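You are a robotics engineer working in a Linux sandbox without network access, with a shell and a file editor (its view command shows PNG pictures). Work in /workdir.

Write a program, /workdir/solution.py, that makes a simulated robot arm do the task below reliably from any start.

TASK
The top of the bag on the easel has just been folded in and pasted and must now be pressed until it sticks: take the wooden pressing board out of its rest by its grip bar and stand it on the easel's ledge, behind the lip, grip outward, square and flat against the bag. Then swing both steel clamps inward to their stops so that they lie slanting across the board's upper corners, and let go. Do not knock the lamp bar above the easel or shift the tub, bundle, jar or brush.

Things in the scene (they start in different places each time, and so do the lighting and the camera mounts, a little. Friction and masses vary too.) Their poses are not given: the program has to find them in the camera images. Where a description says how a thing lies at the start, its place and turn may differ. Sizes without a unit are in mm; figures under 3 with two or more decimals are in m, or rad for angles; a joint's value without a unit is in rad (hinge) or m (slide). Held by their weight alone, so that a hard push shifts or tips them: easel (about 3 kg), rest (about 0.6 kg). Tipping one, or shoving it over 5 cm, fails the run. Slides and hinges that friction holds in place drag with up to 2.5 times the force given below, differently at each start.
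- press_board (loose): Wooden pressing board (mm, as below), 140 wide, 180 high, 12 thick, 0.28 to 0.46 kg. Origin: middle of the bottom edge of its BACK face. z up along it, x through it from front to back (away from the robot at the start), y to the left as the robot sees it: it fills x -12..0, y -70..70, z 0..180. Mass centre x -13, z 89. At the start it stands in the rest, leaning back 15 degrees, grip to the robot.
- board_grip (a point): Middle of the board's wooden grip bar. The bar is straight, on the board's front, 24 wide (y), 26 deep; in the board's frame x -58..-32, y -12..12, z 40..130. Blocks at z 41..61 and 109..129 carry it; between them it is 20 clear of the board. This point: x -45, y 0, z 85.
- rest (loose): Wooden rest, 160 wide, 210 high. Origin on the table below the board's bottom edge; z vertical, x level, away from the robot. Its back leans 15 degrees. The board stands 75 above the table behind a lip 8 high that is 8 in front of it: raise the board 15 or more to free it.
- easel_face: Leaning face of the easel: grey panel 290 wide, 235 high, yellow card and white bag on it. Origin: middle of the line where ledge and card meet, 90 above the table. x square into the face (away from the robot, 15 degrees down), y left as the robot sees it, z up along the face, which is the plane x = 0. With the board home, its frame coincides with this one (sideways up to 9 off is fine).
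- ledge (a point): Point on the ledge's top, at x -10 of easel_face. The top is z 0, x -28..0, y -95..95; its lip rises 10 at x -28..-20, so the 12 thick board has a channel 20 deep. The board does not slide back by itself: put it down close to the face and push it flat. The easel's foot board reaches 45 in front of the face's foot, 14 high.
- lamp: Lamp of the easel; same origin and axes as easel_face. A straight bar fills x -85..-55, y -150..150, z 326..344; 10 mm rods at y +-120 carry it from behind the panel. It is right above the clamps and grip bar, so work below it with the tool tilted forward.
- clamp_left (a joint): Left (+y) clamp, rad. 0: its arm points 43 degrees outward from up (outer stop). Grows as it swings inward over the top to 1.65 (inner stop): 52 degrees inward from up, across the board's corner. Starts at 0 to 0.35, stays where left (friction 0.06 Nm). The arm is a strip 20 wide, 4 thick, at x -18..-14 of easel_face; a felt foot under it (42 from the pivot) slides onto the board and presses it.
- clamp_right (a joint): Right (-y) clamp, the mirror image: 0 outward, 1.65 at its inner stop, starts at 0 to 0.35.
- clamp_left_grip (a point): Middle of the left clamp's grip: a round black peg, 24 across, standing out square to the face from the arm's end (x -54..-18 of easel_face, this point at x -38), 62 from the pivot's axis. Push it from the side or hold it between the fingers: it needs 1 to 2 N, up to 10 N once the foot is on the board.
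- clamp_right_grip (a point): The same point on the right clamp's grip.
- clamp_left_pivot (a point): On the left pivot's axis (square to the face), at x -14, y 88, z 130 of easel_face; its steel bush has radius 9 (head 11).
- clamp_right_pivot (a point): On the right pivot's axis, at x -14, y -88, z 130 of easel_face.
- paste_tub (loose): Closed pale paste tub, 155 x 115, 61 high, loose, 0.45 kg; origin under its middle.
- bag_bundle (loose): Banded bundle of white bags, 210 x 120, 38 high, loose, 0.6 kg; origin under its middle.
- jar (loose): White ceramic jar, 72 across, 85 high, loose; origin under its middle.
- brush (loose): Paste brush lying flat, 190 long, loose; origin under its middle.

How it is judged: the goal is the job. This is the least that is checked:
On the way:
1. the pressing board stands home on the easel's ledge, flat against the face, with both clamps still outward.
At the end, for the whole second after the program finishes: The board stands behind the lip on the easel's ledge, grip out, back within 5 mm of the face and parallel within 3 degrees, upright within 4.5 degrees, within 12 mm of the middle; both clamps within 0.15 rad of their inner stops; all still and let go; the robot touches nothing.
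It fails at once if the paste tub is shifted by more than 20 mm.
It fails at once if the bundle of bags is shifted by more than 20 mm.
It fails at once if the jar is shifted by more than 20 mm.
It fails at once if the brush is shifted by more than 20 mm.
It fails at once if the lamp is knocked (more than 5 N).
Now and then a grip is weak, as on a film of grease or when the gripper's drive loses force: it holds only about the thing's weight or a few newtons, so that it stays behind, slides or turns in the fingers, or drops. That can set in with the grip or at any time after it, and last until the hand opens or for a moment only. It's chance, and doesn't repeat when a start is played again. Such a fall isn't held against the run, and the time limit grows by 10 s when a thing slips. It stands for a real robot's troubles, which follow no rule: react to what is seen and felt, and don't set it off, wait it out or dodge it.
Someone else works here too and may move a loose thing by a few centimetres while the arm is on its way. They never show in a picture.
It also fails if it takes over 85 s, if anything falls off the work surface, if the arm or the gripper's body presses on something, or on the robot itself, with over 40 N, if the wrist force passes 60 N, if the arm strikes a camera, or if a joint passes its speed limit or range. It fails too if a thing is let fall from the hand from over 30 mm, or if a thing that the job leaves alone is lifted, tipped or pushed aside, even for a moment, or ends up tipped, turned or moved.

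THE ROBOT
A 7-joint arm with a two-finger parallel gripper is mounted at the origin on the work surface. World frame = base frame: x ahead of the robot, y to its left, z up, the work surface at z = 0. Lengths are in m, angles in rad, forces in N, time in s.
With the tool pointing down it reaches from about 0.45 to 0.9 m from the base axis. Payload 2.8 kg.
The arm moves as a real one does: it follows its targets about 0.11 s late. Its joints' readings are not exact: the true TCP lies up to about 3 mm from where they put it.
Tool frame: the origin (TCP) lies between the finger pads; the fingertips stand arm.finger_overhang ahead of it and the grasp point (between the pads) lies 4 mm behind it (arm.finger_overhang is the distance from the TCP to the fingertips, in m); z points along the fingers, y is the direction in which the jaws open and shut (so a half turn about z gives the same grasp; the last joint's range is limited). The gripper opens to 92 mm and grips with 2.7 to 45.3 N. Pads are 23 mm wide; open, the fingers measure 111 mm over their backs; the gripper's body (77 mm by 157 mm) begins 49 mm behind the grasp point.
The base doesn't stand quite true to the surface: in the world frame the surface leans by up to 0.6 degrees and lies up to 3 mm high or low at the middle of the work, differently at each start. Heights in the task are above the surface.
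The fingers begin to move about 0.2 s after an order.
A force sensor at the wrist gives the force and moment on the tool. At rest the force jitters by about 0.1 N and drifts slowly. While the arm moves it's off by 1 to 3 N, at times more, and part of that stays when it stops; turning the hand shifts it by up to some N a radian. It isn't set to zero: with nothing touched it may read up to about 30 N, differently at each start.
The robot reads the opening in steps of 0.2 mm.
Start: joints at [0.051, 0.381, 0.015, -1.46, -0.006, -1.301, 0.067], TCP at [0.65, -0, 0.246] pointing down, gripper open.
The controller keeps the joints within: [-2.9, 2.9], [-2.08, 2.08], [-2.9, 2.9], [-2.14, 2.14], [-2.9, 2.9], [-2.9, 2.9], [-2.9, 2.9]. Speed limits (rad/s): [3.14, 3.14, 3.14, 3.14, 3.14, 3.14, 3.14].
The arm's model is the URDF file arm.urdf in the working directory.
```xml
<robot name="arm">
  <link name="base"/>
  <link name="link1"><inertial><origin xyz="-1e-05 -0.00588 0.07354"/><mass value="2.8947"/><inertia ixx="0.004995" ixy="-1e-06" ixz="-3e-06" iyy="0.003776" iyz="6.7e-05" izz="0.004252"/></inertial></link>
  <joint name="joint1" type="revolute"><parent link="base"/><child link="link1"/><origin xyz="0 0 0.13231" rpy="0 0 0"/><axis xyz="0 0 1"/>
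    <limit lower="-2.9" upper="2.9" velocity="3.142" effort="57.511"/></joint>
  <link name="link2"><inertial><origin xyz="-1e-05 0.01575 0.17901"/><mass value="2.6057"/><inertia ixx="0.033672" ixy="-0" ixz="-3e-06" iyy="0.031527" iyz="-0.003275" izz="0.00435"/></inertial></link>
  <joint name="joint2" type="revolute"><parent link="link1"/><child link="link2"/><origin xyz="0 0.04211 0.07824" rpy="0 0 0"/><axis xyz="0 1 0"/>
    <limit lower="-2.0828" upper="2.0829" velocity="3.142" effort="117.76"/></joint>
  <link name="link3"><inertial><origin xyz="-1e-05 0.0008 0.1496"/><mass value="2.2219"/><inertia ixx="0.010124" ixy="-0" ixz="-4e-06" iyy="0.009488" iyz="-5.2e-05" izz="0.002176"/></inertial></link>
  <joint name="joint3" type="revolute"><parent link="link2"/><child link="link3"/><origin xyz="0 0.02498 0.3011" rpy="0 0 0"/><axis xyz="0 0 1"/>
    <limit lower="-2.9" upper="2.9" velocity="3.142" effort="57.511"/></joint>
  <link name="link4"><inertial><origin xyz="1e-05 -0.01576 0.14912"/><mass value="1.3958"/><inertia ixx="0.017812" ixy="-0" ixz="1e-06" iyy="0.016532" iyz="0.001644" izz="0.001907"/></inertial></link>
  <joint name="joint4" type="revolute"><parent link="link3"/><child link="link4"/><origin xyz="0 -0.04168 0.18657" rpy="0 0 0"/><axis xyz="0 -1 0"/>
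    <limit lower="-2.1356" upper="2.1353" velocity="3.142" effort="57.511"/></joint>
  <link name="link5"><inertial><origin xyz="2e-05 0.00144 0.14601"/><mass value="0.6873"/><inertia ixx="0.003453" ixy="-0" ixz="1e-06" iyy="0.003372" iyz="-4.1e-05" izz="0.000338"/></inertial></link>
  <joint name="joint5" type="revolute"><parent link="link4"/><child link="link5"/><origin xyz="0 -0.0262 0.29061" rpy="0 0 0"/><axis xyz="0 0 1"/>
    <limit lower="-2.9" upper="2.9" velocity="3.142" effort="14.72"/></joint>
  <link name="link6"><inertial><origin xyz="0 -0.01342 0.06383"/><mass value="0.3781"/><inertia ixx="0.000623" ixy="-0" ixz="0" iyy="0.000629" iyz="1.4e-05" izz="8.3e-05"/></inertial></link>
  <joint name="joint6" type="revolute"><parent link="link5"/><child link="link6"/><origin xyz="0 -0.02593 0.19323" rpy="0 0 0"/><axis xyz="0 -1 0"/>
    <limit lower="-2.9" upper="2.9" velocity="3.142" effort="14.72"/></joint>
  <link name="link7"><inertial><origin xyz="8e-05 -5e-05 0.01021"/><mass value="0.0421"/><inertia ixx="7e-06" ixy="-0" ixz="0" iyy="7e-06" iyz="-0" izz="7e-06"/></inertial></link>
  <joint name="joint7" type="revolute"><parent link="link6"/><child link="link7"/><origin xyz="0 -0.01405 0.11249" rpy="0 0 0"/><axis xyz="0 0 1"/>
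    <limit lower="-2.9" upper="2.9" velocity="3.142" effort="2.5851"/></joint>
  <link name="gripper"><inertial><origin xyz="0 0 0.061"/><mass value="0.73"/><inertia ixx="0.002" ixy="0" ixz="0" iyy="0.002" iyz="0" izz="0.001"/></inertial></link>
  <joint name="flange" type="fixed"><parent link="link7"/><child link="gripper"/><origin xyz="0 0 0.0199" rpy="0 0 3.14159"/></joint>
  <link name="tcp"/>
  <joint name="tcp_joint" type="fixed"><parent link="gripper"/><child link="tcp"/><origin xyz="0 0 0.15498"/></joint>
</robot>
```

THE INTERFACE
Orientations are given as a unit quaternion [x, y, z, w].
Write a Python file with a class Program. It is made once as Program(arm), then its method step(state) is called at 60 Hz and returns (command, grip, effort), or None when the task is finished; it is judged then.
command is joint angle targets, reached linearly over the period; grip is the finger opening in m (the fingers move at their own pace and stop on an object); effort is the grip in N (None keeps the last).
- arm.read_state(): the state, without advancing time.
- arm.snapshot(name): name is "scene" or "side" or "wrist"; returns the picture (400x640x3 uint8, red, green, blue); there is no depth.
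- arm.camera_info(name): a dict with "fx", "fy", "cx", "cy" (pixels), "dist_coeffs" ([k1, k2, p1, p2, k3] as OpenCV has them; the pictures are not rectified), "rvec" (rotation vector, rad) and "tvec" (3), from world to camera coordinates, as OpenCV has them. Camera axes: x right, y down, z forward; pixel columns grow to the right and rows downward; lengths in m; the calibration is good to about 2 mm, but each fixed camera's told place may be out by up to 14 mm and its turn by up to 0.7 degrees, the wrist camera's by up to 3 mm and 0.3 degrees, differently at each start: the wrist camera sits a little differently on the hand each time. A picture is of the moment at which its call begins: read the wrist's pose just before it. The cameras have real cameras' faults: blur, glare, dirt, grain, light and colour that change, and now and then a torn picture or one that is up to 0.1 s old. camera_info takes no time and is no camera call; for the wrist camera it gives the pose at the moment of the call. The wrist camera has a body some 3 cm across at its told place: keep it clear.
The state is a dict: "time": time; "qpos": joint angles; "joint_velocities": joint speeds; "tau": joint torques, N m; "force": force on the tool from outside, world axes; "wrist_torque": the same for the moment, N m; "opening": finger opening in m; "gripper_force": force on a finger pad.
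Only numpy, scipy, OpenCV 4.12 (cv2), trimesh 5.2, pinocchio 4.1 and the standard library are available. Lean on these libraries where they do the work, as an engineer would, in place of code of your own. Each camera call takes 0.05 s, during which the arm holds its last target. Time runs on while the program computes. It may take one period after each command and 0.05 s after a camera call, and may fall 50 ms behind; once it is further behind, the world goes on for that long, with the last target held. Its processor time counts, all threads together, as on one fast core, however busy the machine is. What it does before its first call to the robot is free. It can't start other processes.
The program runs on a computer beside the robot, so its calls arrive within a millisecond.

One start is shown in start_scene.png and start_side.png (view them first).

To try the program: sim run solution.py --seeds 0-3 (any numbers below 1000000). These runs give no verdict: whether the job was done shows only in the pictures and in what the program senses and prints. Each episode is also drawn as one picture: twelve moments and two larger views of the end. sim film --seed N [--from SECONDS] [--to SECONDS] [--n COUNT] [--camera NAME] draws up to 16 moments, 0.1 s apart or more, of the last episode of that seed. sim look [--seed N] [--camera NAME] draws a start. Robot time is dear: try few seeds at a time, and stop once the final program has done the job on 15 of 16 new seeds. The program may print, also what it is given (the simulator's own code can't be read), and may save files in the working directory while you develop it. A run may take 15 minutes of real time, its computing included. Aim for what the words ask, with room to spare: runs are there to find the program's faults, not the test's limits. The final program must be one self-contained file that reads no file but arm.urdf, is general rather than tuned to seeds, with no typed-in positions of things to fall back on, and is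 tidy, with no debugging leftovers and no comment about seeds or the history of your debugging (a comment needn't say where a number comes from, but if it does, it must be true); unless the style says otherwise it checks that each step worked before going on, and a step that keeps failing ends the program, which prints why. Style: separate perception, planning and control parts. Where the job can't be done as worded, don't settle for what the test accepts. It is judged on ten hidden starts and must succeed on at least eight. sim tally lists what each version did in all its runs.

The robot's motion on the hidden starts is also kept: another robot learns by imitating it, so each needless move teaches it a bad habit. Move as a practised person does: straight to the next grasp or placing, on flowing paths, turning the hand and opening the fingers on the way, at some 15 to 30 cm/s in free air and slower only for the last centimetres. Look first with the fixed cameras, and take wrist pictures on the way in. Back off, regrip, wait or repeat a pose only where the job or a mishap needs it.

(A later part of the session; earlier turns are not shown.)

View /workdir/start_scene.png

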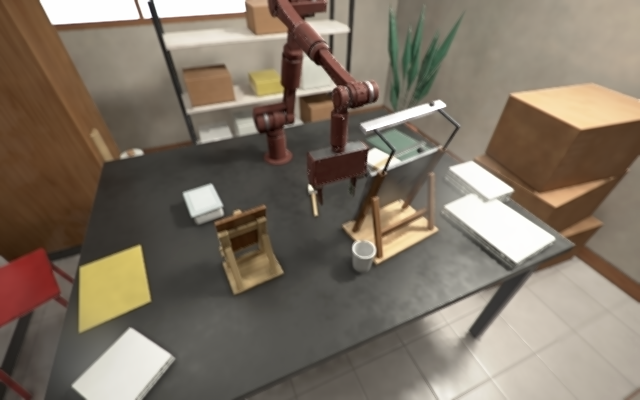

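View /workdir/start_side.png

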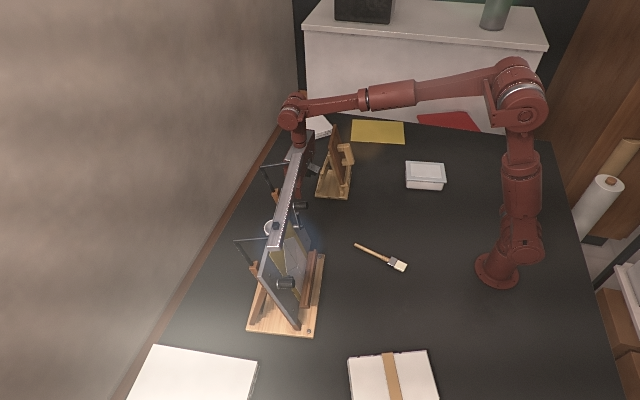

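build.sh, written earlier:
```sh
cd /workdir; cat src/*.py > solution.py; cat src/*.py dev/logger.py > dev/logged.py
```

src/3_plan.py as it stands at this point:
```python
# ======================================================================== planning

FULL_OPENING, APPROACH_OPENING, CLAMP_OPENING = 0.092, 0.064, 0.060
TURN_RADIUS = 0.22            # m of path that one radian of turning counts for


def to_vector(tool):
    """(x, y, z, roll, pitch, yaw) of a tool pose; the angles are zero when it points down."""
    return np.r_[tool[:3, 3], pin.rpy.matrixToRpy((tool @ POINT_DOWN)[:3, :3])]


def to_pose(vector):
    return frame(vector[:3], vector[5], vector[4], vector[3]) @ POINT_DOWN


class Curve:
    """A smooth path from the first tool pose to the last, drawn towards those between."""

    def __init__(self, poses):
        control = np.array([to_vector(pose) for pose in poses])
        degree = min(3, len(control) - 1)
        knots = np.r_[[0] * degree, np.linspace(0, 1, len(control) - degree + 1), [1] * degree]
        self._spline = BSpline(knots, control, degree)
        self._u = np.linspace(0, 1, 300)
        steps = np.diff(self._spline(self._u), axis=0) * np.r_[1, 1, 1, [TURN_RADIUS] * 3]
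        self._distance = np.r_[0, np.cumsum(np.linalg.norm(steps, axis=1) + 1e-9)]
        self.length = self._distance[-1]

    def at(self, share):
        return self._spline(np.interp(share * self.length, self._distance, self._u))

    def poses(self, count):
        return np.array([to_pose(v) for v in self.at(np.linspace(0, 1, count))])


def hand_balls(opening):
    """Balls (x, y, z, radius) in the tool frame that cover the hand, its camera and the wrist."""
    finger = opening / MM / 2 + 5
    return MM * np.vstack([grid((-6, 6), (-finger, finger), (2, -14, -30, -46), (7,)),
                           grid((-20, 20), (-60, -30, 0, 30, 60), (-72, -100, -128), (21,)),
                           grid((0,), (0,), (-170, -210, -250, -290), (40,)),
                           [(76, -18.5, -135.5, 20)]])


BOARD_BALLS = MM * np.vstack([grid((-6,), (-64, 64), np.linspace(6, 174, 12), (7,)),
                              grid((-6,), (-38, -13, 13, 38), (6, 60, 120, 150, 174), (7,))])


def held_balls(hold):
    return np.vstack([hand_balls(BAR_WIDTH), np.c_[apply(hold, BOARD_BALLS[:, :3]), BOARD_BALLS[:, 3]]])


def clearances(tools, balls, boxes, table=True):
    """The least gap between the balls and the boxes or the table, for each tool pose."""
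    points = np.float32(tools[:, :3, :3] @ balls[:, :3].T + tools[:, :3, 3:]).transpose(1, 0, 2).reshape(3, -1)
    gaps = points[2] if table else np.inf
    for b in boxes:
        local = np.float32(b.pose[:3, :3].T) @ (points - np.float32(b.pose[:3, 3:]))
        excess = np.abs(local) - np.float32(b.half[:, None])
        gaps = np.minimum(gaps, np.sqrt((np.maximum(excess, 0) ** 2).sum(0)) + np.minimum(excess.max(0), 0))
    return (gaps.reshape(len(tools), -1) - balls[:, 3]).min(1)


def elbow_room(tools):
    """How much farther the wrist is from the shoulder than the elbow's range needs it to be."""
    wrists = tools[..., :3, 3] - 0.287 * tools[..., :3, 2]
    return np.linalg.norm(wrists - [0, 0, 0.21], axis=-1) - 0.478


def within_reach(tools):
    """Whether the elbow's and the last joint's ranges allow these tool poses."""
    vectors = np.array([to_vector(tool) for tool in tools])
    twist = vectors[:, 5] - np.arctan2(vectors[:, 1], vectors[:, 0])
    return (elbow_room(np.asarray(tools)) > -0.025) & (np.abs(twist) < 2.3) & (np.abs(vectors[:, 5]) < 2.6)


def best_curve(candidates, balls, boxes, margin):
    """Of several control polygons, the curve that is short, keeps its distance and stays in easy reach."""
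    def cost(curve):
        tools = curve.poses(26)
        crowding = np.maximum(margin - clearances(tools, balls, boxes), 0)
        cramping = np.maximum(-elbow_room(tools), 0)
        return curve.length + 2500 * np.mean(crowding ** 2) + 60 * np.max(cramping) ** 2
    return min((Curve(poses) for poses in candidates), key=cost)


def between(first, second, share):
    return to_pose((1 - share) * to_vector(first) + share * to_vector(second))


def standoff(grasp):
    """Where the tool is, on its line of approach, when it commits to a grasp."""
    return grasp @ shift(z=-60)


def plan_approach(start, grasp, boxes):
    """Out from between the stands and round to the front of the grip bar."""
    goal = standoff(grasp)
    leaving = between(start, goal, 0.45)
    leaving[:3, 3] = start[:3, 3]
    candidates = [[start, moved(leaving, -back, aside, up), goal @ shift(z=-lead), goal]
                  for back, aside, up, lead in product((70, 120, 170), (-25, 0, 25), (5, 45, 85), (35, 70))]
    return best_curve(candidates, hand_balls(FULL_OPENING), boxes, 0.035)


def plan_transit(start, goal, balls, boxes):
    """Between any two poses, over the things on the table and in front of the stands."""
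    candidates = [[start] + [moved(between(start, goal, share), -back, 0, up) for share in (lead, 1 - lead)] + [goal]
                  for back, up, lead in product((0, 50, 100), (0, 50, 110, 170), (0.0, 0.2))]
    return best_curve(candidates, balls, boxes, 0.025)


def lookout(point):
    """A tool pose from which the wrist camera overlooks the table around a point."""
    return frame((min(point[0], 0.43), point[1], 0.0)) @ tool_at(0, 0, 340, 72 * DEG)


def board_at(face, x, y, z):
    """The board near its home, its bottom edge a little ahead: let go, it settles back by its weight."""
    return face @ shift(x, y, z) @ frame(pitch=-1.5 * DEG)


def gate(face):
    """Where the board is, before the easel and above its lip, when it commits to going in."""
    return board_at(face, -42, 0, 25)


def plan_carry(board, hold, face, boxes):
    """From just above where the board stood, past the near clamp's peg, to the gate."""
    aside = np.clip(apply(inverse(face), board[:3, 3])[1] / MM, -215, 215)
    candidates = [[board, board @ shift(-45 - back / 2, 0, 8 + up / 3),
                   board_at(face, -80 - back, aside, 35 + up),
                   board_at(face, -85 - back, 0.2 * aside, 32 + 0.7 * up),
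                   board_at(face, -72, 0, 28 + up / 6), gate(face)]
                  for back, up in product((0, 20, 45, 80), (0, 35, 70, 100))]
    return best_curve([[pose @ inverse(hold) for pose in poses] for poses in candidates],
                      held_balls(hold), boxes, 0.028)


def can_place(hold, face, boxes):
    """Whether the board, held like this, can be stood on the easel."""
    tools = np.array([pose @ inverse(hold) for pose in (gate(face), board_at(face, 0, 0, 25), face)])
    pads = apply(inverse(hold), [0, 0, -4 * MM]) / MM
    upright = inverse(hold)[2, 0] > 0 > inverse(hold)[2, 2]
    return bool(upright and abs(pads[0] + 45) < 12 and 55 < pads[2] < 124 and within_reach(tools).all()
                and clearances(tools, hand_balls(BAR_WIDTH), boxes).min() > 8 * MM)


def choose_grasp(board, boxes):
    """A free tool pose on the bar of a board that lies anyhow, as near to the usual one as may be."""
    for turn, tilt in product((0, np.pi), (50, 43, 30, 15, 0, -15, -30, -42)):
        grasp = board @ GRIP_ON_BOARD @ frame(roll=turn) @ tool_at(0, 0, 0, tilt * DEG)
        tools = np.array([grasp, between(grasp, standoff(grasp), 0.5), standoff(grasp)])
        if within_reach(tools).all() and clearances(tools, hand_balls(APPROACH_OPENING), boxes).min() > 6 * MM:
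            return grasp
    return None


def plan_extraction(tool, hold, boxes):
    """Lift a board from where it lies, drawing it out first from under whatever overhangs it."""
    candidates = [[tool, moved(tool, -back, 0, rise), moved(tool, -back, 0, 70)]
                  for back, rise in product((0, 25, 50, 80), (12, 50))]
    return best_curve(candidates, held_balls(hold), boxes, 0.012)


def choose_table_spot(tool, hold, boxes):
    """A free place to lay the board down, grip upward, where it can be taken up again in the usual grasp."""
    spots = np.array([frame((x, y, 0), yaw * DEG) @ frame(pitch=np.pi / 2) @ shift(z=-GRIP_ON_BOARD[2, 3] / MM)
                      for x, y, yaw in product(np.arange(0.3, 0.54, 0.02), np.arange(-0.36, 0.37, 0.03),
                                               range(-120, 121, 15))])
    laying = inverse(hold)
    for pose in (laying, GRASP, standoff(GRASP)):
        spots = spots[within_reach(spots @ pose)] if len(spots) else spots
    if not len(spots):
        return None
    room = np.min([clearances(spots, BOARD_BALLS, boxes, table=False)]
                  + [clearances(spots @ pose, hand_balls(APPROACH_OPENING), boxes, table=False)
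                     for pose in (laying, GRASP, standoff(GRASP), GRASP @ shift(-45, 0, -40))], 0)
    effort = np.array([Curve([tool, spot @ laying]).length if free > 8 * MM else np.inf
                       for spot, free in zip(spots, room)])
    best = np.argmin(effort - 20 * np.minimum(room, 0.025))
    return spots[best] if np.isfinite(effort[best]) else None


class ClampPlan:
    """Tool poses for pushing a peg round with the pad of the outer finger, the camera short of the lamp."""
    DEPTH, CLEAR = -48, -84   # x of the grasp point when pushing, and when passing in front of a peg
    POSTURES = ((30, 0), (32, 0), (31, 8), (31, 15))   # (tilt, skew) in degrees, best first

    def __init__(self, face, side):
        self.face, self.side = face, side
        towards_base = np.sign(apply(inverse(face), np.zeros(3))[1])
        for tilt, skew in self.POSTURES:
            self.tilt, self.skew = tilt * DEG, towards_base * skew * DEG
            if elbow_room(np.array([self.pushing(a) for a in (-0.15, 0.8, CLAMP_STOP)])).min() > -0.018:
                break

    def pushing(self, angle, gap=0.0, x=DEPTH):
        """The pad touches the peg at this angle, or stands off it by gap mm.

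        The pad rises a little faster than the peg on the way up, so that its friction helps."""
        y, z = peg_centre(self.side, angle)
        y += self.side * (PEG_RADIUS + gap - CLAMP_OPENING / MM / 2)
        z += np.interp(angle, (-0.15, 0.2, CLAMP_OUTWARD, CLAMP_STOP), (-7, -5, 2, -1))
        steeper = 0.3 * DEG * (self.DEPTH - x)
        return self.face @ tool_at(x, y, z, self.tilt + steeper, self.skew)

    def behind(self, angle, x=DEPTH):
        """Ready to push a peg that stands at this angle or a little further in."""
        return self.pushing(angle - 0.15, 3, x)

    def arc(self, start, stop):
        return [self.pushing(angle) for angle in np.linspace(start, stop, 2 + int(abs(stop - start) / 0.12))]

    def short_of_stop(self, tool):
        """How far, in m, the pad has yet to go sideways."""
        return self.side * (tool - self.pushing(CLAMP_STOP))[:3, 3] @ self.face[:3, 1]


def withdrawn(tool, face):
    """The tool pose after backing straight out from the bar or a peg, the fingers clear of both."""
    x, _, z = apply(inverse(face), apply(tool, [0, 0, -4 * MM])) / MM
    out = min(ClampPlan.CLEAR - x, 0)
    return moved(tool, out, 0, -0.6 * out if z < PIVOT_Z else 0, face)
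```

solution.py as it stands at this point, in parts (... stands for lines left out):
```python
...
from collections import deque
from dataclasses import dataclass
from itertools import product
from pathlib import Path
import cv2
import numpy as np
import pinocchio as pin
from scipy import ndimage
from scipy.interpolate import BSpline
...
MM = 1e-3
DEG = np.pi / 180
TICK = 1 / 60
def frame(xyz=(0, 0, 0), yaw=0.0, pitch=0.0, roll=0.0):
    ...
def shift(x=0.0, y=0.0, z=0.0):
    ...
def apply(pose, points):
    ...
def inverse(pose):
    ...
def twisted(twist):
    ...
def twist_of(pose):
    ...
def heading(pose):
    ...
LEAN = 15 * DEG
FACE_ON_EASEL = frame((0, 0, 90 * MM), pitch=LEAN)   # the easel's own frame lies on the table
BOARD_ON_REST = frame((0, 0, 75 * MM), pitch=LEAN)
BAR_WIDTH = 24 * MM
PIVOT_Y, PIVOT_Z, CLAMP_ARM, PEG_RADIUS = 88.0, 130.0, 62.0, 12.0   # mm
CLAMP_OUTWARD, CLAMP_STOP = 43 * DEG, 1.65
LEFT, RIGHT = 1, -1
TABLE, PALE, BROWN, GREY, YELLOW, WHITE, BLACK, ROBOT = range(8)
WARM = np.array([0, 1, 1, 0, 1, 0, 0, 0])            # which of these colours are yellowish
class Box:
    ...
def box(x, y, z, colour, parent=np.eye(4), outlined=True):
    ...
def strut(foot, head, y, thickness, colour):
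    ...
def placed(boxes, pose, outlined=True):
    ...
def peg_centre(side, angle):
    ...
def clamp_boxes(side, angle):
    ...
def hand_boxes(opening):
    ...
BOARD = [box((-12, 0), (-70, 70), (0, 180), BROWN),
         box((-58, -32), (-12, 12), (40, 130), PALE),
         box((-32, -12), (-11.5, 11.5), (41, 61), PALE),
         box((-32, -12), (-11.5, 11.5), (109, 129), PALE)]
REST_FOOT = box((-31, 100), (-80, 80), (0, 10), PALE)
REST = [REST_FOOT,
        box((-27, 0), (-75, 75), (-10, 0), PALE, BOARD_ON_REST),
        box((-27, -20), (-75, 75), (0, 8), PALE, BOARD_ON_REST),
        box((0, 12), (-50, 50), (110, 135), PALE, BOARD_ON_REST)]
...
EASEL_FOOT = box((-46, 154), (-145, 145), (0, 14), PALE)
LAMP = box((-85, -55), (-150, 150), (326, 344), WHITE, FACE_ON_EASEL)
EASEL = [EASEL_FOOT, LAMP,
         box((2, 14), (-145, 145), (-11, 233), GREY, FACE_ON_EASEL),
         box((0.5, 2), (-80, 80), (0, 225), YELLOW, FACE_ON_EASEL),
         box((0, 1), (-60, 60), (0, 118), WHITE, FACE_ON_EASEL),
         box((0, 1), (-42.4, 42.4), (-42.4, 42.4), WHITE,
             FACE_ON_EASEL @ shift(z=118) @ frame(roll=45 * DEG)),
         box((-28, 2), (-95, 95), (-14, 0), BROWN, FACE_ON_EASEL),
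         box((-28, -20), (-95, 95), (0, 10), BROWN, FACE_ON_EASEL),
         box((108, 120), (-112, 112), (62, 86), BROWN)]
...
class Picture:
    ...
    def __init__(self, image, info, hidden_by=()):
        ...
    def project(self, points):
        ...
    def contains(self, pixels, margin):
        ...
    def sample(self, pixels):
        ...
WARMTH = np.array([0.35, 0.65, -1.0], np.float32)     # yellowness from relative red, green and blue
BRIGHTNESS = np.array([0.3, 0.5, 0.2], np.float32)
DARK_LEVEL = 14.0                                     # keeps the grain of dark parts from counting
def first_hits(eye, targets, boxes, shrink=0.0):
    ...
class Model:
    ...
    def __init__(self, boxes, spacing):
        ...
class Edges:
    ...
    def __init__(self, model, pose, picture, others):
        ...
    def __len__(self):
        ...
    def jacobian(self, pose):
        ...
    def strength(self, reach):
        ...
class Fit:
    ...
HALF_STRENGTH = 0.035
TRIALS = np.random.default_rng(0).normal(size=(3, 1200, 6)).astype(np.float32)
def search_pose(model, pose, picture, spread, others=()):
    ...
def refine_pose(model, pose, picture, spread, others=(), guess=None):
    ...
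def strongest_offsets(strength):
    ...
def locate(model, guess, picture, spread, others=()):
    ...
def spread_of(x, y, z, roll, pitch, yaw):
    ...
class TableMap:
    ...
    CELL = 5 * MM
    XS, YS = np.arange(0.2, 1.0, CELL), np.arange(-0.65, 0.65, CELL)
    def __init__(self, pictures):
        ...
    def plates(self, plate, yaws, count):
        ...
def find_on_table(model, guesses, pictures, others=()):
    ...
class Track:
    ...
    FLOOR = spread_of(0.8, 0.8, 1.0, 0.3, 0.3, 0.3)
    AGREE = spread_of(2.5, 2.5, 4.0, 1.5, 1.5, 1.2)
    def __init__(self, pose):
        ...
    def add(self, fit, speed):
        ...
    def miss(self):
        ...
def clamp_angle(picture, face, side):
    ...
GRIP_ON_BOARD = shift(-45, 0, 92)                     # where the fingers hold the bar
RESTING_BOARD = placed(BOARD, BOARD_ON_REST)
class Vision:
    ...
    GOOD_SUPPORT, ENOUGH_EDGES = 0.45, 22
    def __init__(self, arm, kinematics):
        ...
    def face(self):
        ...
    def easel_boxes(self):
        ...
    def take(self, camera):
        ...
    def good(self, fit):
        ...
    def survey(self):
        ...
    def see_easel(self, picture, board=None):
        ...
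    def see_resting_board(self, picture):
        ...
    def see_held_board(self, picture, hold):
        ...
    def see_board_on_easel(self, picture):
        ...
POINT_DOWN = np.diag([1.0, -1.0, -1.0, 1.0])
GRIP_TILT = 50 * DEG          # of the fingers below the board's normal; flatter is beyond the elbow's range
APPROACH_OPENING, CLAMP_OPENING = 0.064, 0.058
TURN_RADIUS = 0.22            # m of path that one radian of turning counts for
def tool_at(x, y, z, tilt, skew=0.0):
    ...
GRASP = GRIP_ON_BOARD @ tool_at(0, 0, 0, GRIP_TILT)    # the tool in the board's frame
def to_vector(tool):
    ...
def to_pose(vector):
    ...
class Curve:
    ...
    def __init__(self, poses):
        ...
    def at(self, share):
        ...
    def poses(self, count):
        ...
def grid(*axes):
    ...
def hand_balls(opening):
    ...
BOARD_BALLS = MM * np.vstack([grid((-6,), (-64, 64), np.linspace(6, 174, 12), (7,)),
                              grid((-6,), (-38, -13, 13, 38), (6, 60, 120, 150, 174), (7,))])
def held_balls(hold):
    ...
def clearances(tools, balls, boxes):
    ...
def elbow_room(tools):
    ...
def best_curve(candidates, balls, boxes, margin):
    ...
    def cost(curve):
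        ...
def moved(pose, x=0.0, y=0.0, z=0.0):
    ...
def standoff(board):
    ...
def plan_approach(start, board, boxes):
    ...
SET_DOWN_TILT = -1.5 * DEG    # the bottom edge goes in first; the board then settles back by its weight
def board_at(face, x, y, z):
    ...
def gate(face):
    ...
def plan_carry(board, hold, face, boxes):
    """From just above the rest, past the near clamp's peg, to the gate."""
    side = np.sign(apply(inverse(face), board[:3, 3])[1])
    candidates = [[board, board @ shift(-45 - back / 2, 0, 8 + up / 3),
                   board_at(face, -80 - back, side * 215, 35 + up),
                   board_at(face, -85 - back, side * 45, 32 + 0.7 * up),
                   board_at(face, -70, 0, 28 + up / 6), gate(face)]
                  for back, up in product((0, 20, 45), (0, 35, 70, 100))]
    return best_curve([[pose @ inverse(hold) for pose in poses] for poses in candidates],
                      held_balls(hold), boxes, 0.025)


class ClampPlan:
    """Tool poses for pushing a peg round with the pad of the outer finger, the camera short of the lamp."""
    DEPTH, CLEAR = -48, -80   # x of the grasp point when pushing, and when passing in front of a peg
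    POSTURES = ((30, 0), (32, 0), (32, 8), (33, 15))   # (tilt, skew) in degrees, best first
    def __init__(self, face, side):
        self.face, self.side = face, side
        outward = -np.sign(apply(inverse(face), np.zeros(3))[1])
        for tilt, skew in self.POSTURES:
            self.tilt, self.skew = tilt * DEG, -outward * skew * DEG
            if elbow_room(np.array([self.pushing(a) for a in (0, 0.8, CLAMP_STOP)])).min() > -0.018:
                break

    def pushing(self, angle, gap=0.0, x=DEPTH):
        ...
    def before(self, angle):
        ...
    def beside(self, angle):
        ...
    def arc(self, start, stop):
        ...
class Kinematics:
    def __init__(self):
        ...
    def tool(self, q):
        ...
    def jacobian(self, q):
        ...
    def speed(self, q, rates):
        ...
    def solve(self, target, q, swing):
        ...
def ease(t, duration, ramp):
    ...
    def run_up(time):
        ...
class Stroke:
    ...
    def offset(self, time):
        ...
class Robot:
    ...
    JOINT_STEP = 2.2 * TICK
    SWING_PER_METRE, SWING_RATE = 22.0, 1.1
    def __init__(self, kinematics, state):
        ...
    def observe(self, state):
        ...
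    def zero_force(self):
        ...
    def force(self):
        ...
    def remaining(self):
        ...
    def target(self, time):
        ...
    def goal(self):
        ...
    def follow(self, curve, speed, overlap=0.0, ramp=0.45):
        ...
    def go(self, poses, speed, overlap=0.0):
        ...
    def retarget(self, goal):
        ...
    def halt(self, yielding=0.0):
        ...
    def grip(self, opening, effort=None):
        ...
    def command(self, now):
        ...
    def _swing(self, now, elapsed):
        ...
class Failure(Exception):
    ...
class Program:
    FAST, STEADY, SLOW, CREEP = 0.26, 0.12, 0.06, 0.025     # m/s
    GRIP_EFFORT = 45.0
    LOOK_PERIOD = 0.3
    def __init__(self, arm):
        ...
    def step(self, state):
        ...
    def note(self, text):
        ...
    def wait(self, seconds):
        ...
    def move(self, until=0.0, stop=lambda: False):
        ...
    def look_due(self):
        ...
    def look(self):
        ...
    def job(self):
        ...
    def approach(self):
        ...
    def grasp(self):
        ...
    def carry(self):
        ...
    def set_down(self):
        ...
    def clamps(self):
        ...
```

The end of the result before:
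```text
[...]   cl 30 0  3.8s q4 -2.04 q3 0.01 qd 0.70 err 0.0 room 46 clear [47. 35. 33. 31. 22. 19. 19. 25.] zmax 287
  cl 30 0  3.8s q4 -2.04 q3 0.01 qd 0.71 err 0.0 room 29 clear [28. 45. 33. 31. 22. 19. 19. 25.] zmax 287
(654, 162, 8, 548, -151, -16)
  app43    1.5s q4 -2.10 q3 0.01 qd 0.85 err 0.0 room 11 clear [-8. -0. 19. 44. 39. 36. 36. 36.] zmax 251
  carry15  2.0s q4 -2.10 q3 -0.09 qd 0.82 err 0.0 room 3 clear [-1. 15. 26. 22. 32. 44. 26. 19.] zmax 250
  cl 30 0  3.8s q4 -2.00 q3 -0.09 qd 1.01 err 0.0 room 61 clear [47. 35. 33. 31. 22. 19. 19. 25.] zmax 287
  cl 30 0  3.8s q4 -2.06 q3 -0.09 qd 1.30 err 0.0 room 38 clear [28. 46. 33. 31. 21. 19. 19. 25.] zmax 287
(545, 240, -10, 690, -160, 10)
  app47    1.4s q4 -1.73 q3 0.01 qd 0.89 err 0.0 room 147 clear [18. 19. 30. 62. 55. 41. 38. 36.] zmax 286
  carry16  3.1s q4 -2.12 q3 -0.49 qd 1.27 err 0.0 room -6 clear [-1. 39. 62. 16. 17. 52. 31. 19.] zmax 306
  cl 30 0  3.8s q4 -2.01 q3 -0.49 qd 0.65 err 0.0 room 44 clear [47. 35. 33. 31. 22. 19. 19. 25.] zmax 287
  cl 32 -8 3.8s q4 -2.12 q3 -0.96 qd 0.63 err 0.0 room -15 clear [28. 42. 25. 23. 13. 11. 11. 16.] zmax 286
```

```bash
cd /workdir; python3 - <<'E'
s=open('src/3_plan.py').read()
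s=s.replace("((30, 0), (32, 0), (32, 8), (33, 15))","((30, 0), (32, 0), (31, 8), (31, 15))")
s=s.replace("[self.pushing(a) for a in (0, 0.8, CLAMP_STOP)])).min() > -0.018","[self.pushing(a) for a in (-0.15, 0.8, CLAMP_STOP)])).min() > -0.018")
open('src/3_plan.py','w').write(s)
E
cat > dev/fault.py <<'E'
_Q=Program
class Program(_Q):
    t0=None;over=False
    def step(s,st):
        r=super().step(st)
        if r is None:return r
        if s.t0 is None and st['gripper_force']>40:s.t0=st['time']
        if s.t0 and not s.over and st['time']>s.t0+DELAY:
            if r[1]>.03 or st['time']>s.t0+DELAY+DUR:s.over=True
            else:return (r[0],.027,2.7) if DROP else (r[0],r[1],2.7)
        return r
E
cat > dev/mk.sh <<'E'
cd /workdir; sh dev/build.sh; (cat dev/logged.py; echo "DELAY,DUR,DROP=$1,$2,$3"; cat dev/fault.py) > dev/faulty.py
E
sh dev/mk.sh 1.5 99 0; sim run dev/faulty.py --seeds 5; sh dev/mk.sh 1.2 0.5 1; sim run dev/faulty.py --seeds 1
```

```text
seed 5: ran (39.11 s, 0.89 s of it while the program computed)
  peaks (forces smoothed over 0.04 s; joint_speed as a share of its limit): {'wrist_N': 10.46, 'joint_speed': 0.34}
  printed:
      4.4 s  the grip has gone weak
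           recover_board False [ 122.6  282.5  -51.8 -138.1    8.4  108.5]
           push_flat True [ 1.3 -0.3 -2.4 -0.1 -1.7 -0. ]
           board_is_home True [ 0.9  0.5 -0.9  0.2 -0.1  0.1]
     30.3 s  the board stands on the easel
          angle 1 1.62
     33.0 s  the left clamp is at its stop
          angle -1 1.6
     36.9 s  the right clamp is at its stop
           board_is_home True [ 0.2 -1.4 -1.4 -0.2 -0.1 -0.3]
          angle 1 1.7
          angle -1 1.62
     37.8 s  done
    /workdir/data/run_1799223229.84.pkl
seed 5 drawn, picture: /workdir/pics/film_29_5.png
1 run
seed 1: ran (30.71 s, 0.68 s of it while the program computed)
  peaks (forces smoothed over 0.04 s; joint_speed as a share of its limit): {'wrist_N': 8.04, 'joint_speed': 0.51}
  printed:
      4.1 s  the grip has gone weak
           recover_board False [-146.5 -438.7 -132.2  -21.4   74.9   14.8]
           push_flat True [-0.6  2.4 -1.   0.  -1.8  0.3]
           board_is_home True [ 0.5  3.8 -1.6 -0.1 -0.  -0.2]
     22.0 s  the board stands on the easel
          angle 1 1.62
     24.6 s  the left clamp is at its stop
          angle -1 1.62
     28.5 s  the right clamp is at its stop
           board_is_home True [ 0.9  2.1 -1.5 -0.1 -0.  -0.2]
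          angle 1 1.64
          angle -1 1.66
     29.4 s  done
    /workdir/data/run_1799223262.28.pkl
seed 1 drawn, picture: /workdir/pics/film_30_1.png
1 run
```

View /workdir/pics/film_29_5.png

```bash
cd /workdir; python3 dev/ana.py 3229.84 0 30| grep -v near_ | head -70
```

View /workdir/pics/b.png

View /workdir/pics/a.png

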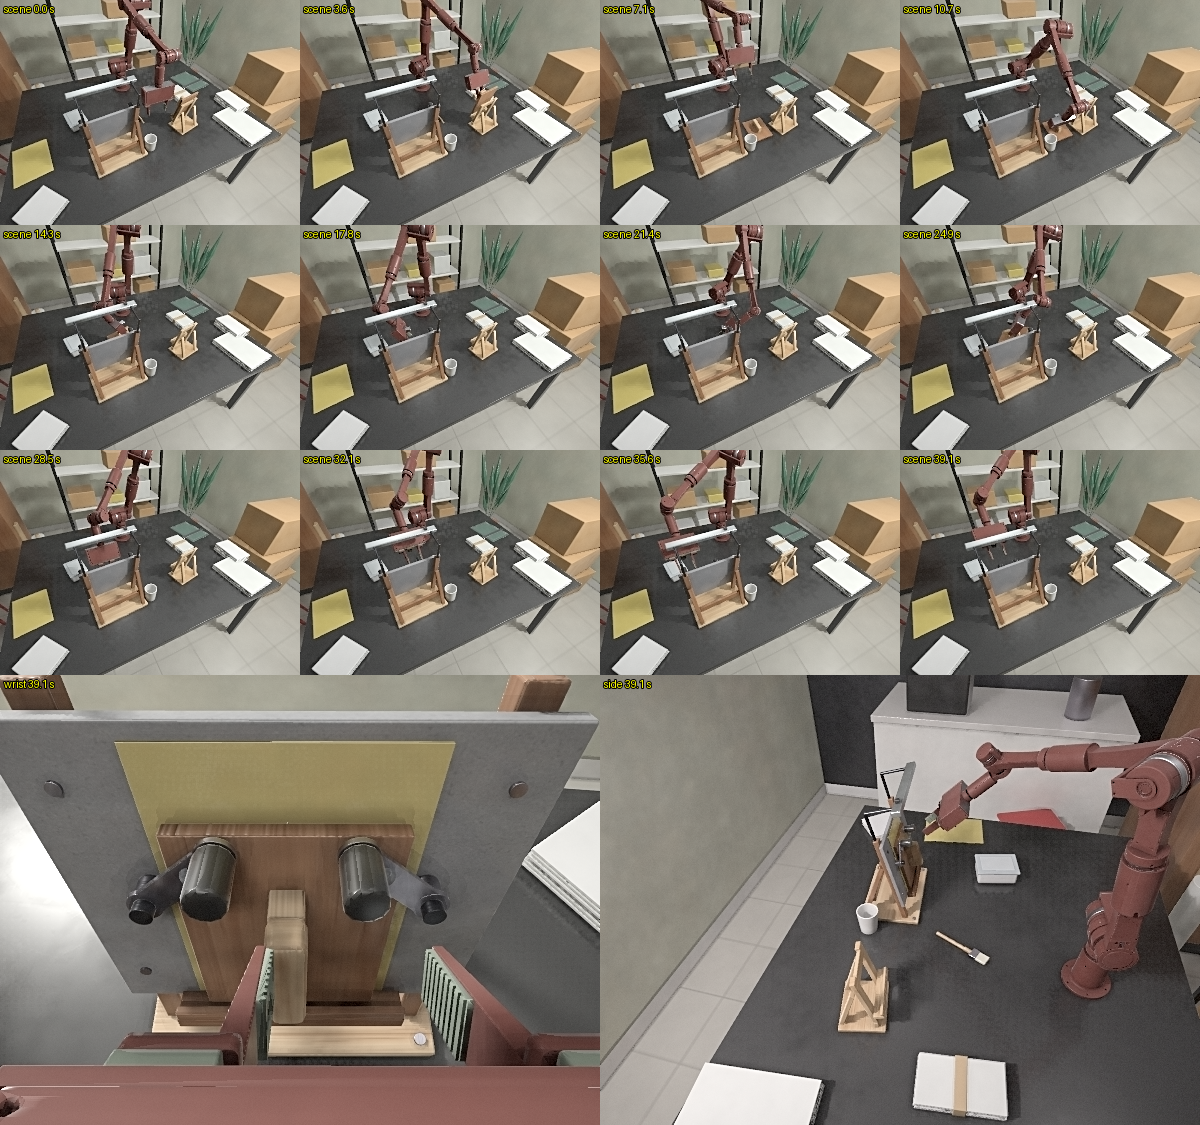

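```text
Traceback (most recent call last):
  File "/workdir/dev/ana.py", line 35, in <module>
    L=load(sys.argv[1]);fits(L);traces(L,'/workdir/pics/a.png',*map(float,sys.argv[2:]));sheet(L,'/workdir/pics/b.png')
  File "/workdir/dev/ana.py", line 2, in load
    def load(n): return pickle.load(open(n if n.endswith('pkl') else sorted(glob.glob(f'/workdir/data/*{n}*'))[-1],'rb'))
                        ~~~~~~~~~~~^^^^^^^^^^^^^^^^^^^^^^^^^^^^^^^^^^^^^^^^^^^^^^^^^^^^^^^^^^^^^^^^^^^^^^^^^^^^^^^^^^^^^^
ModuleNotFoundError: No module named 'program'
```

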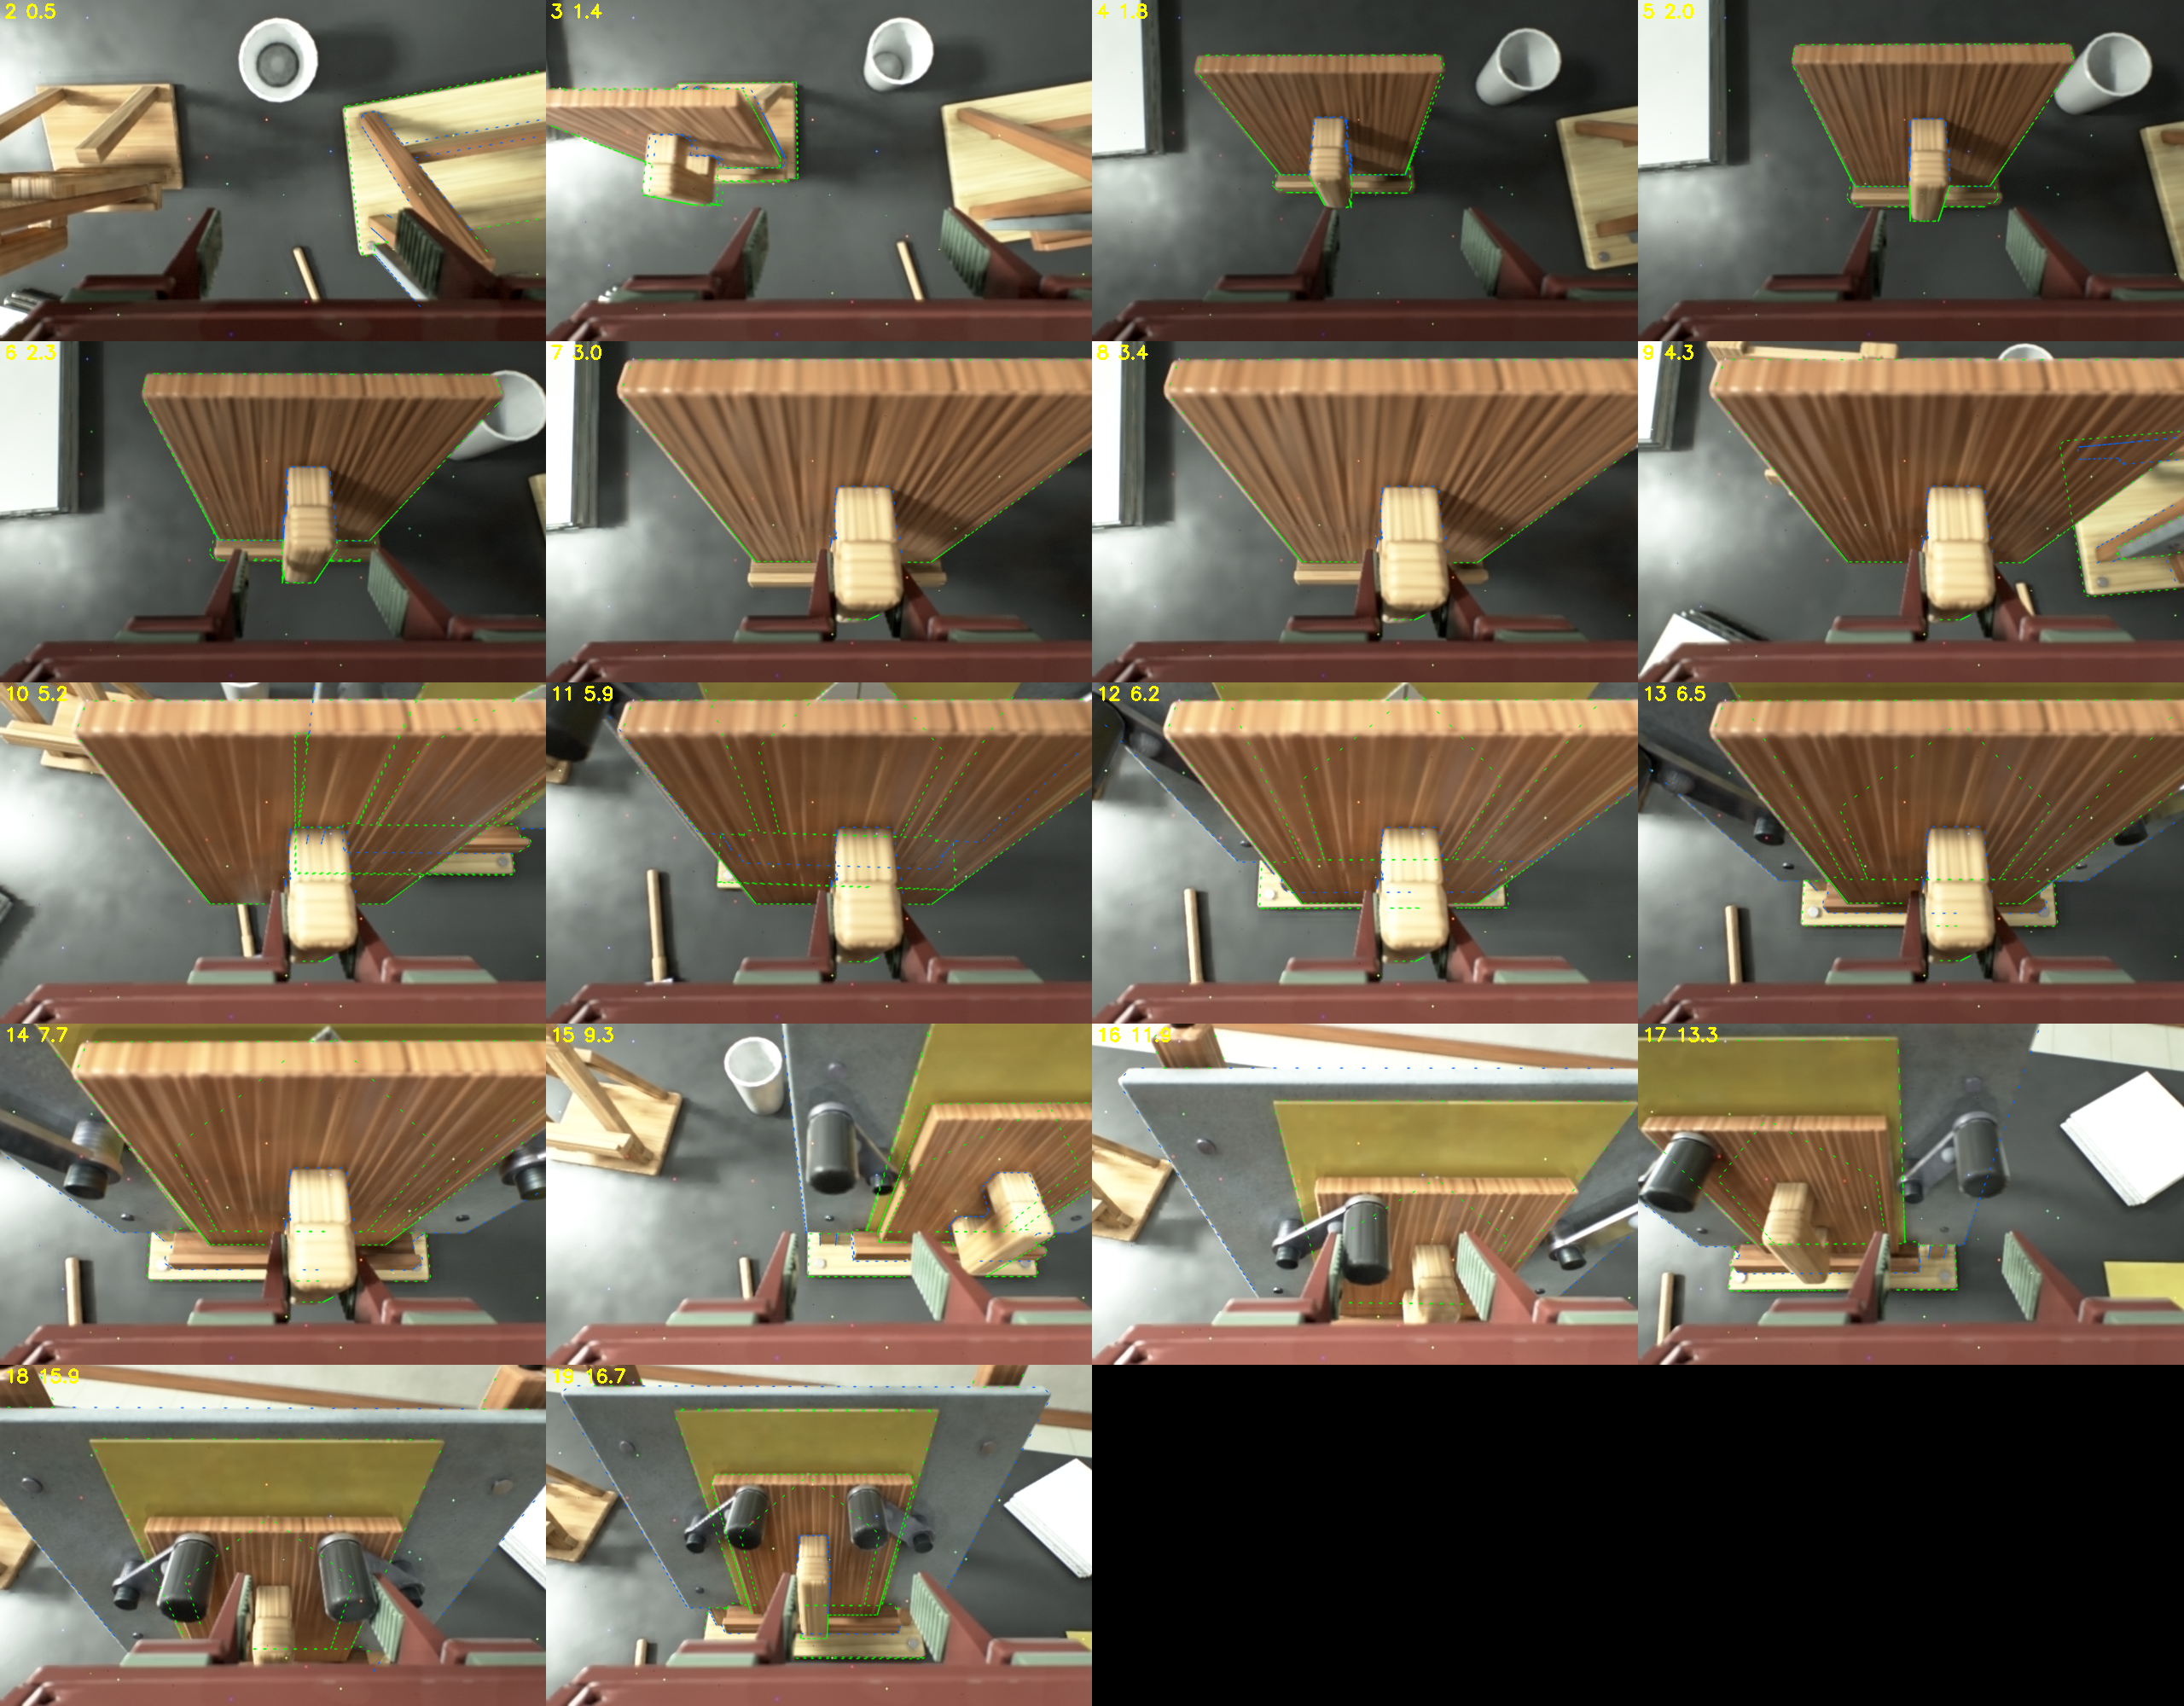

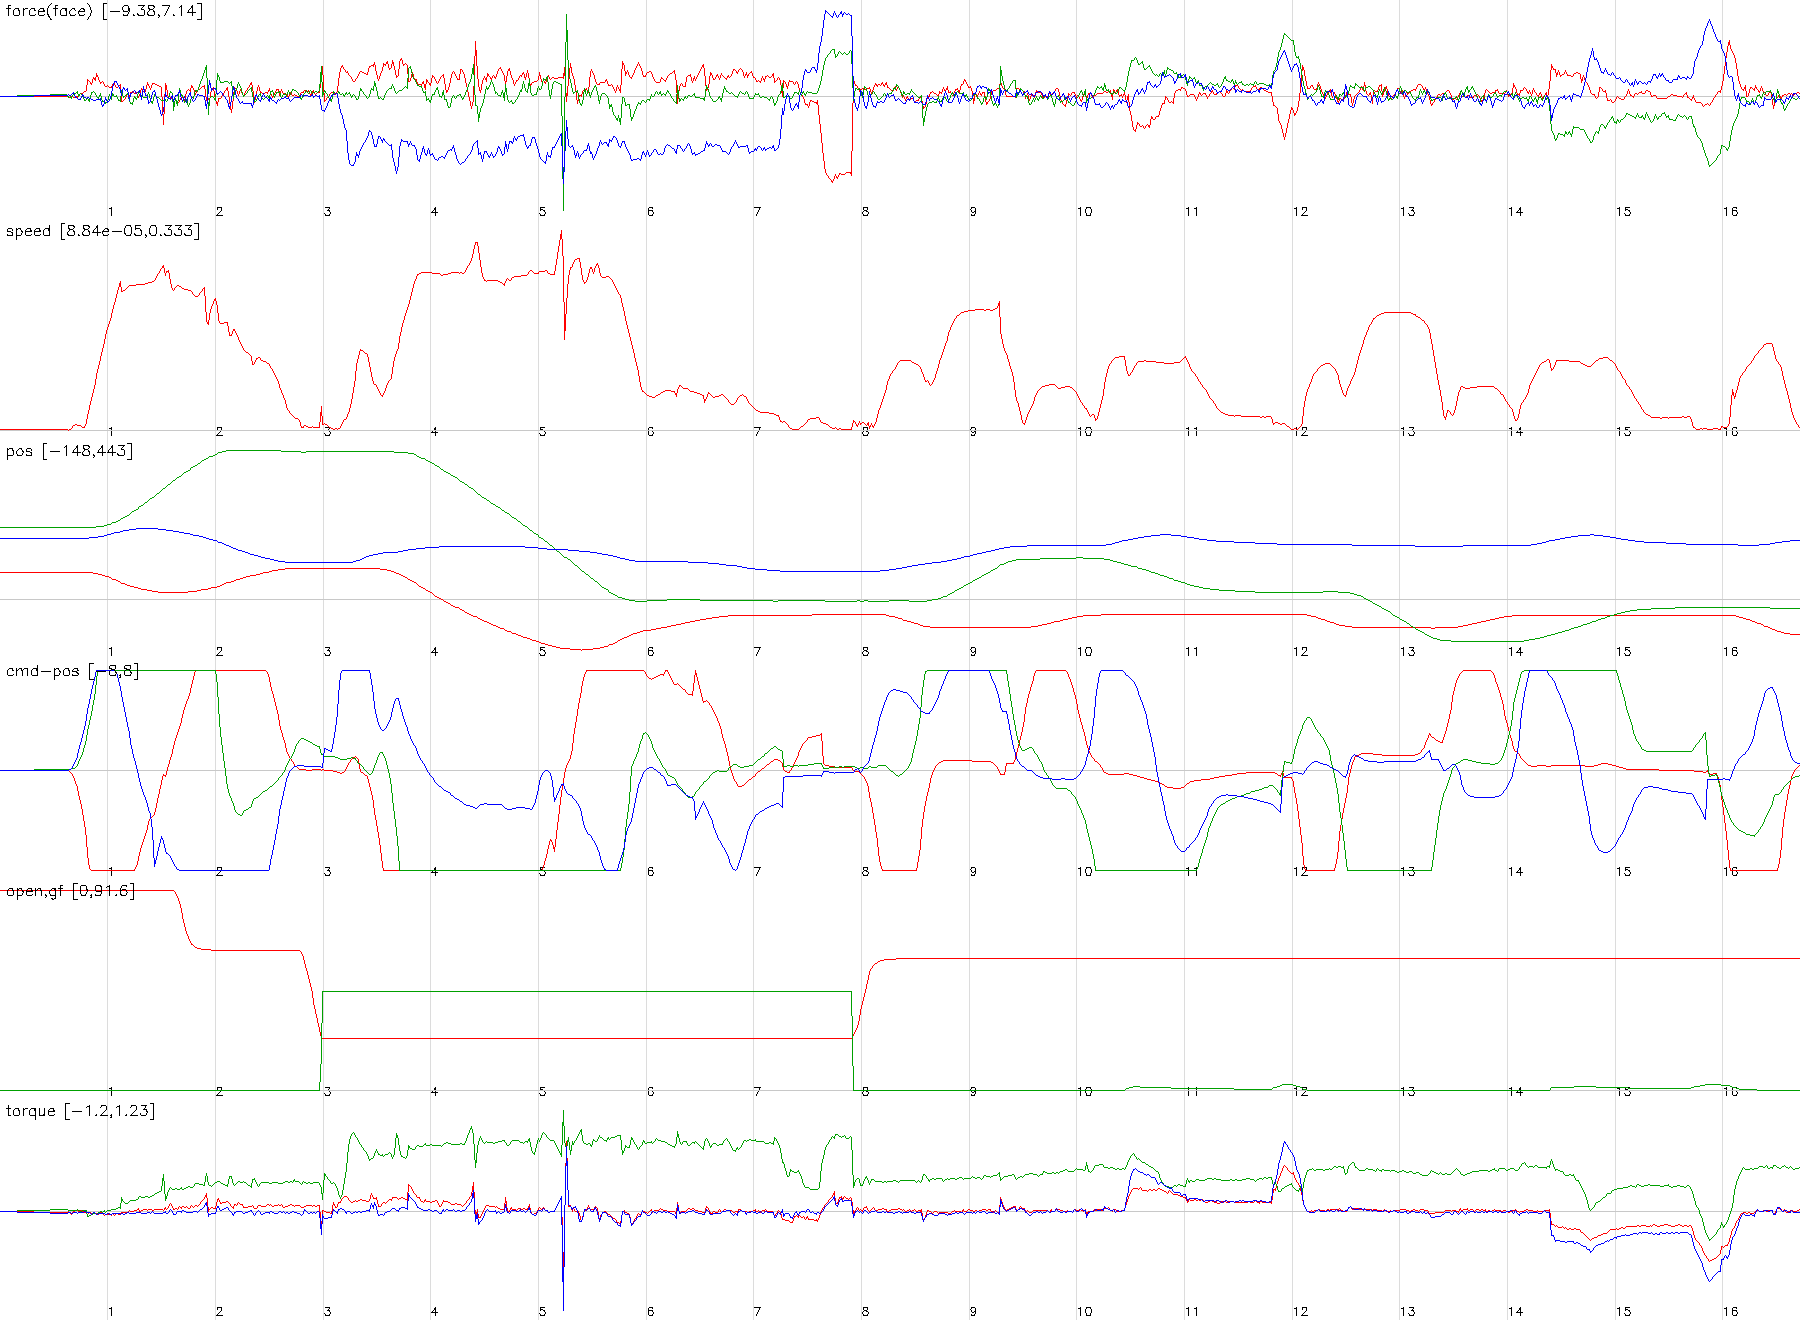

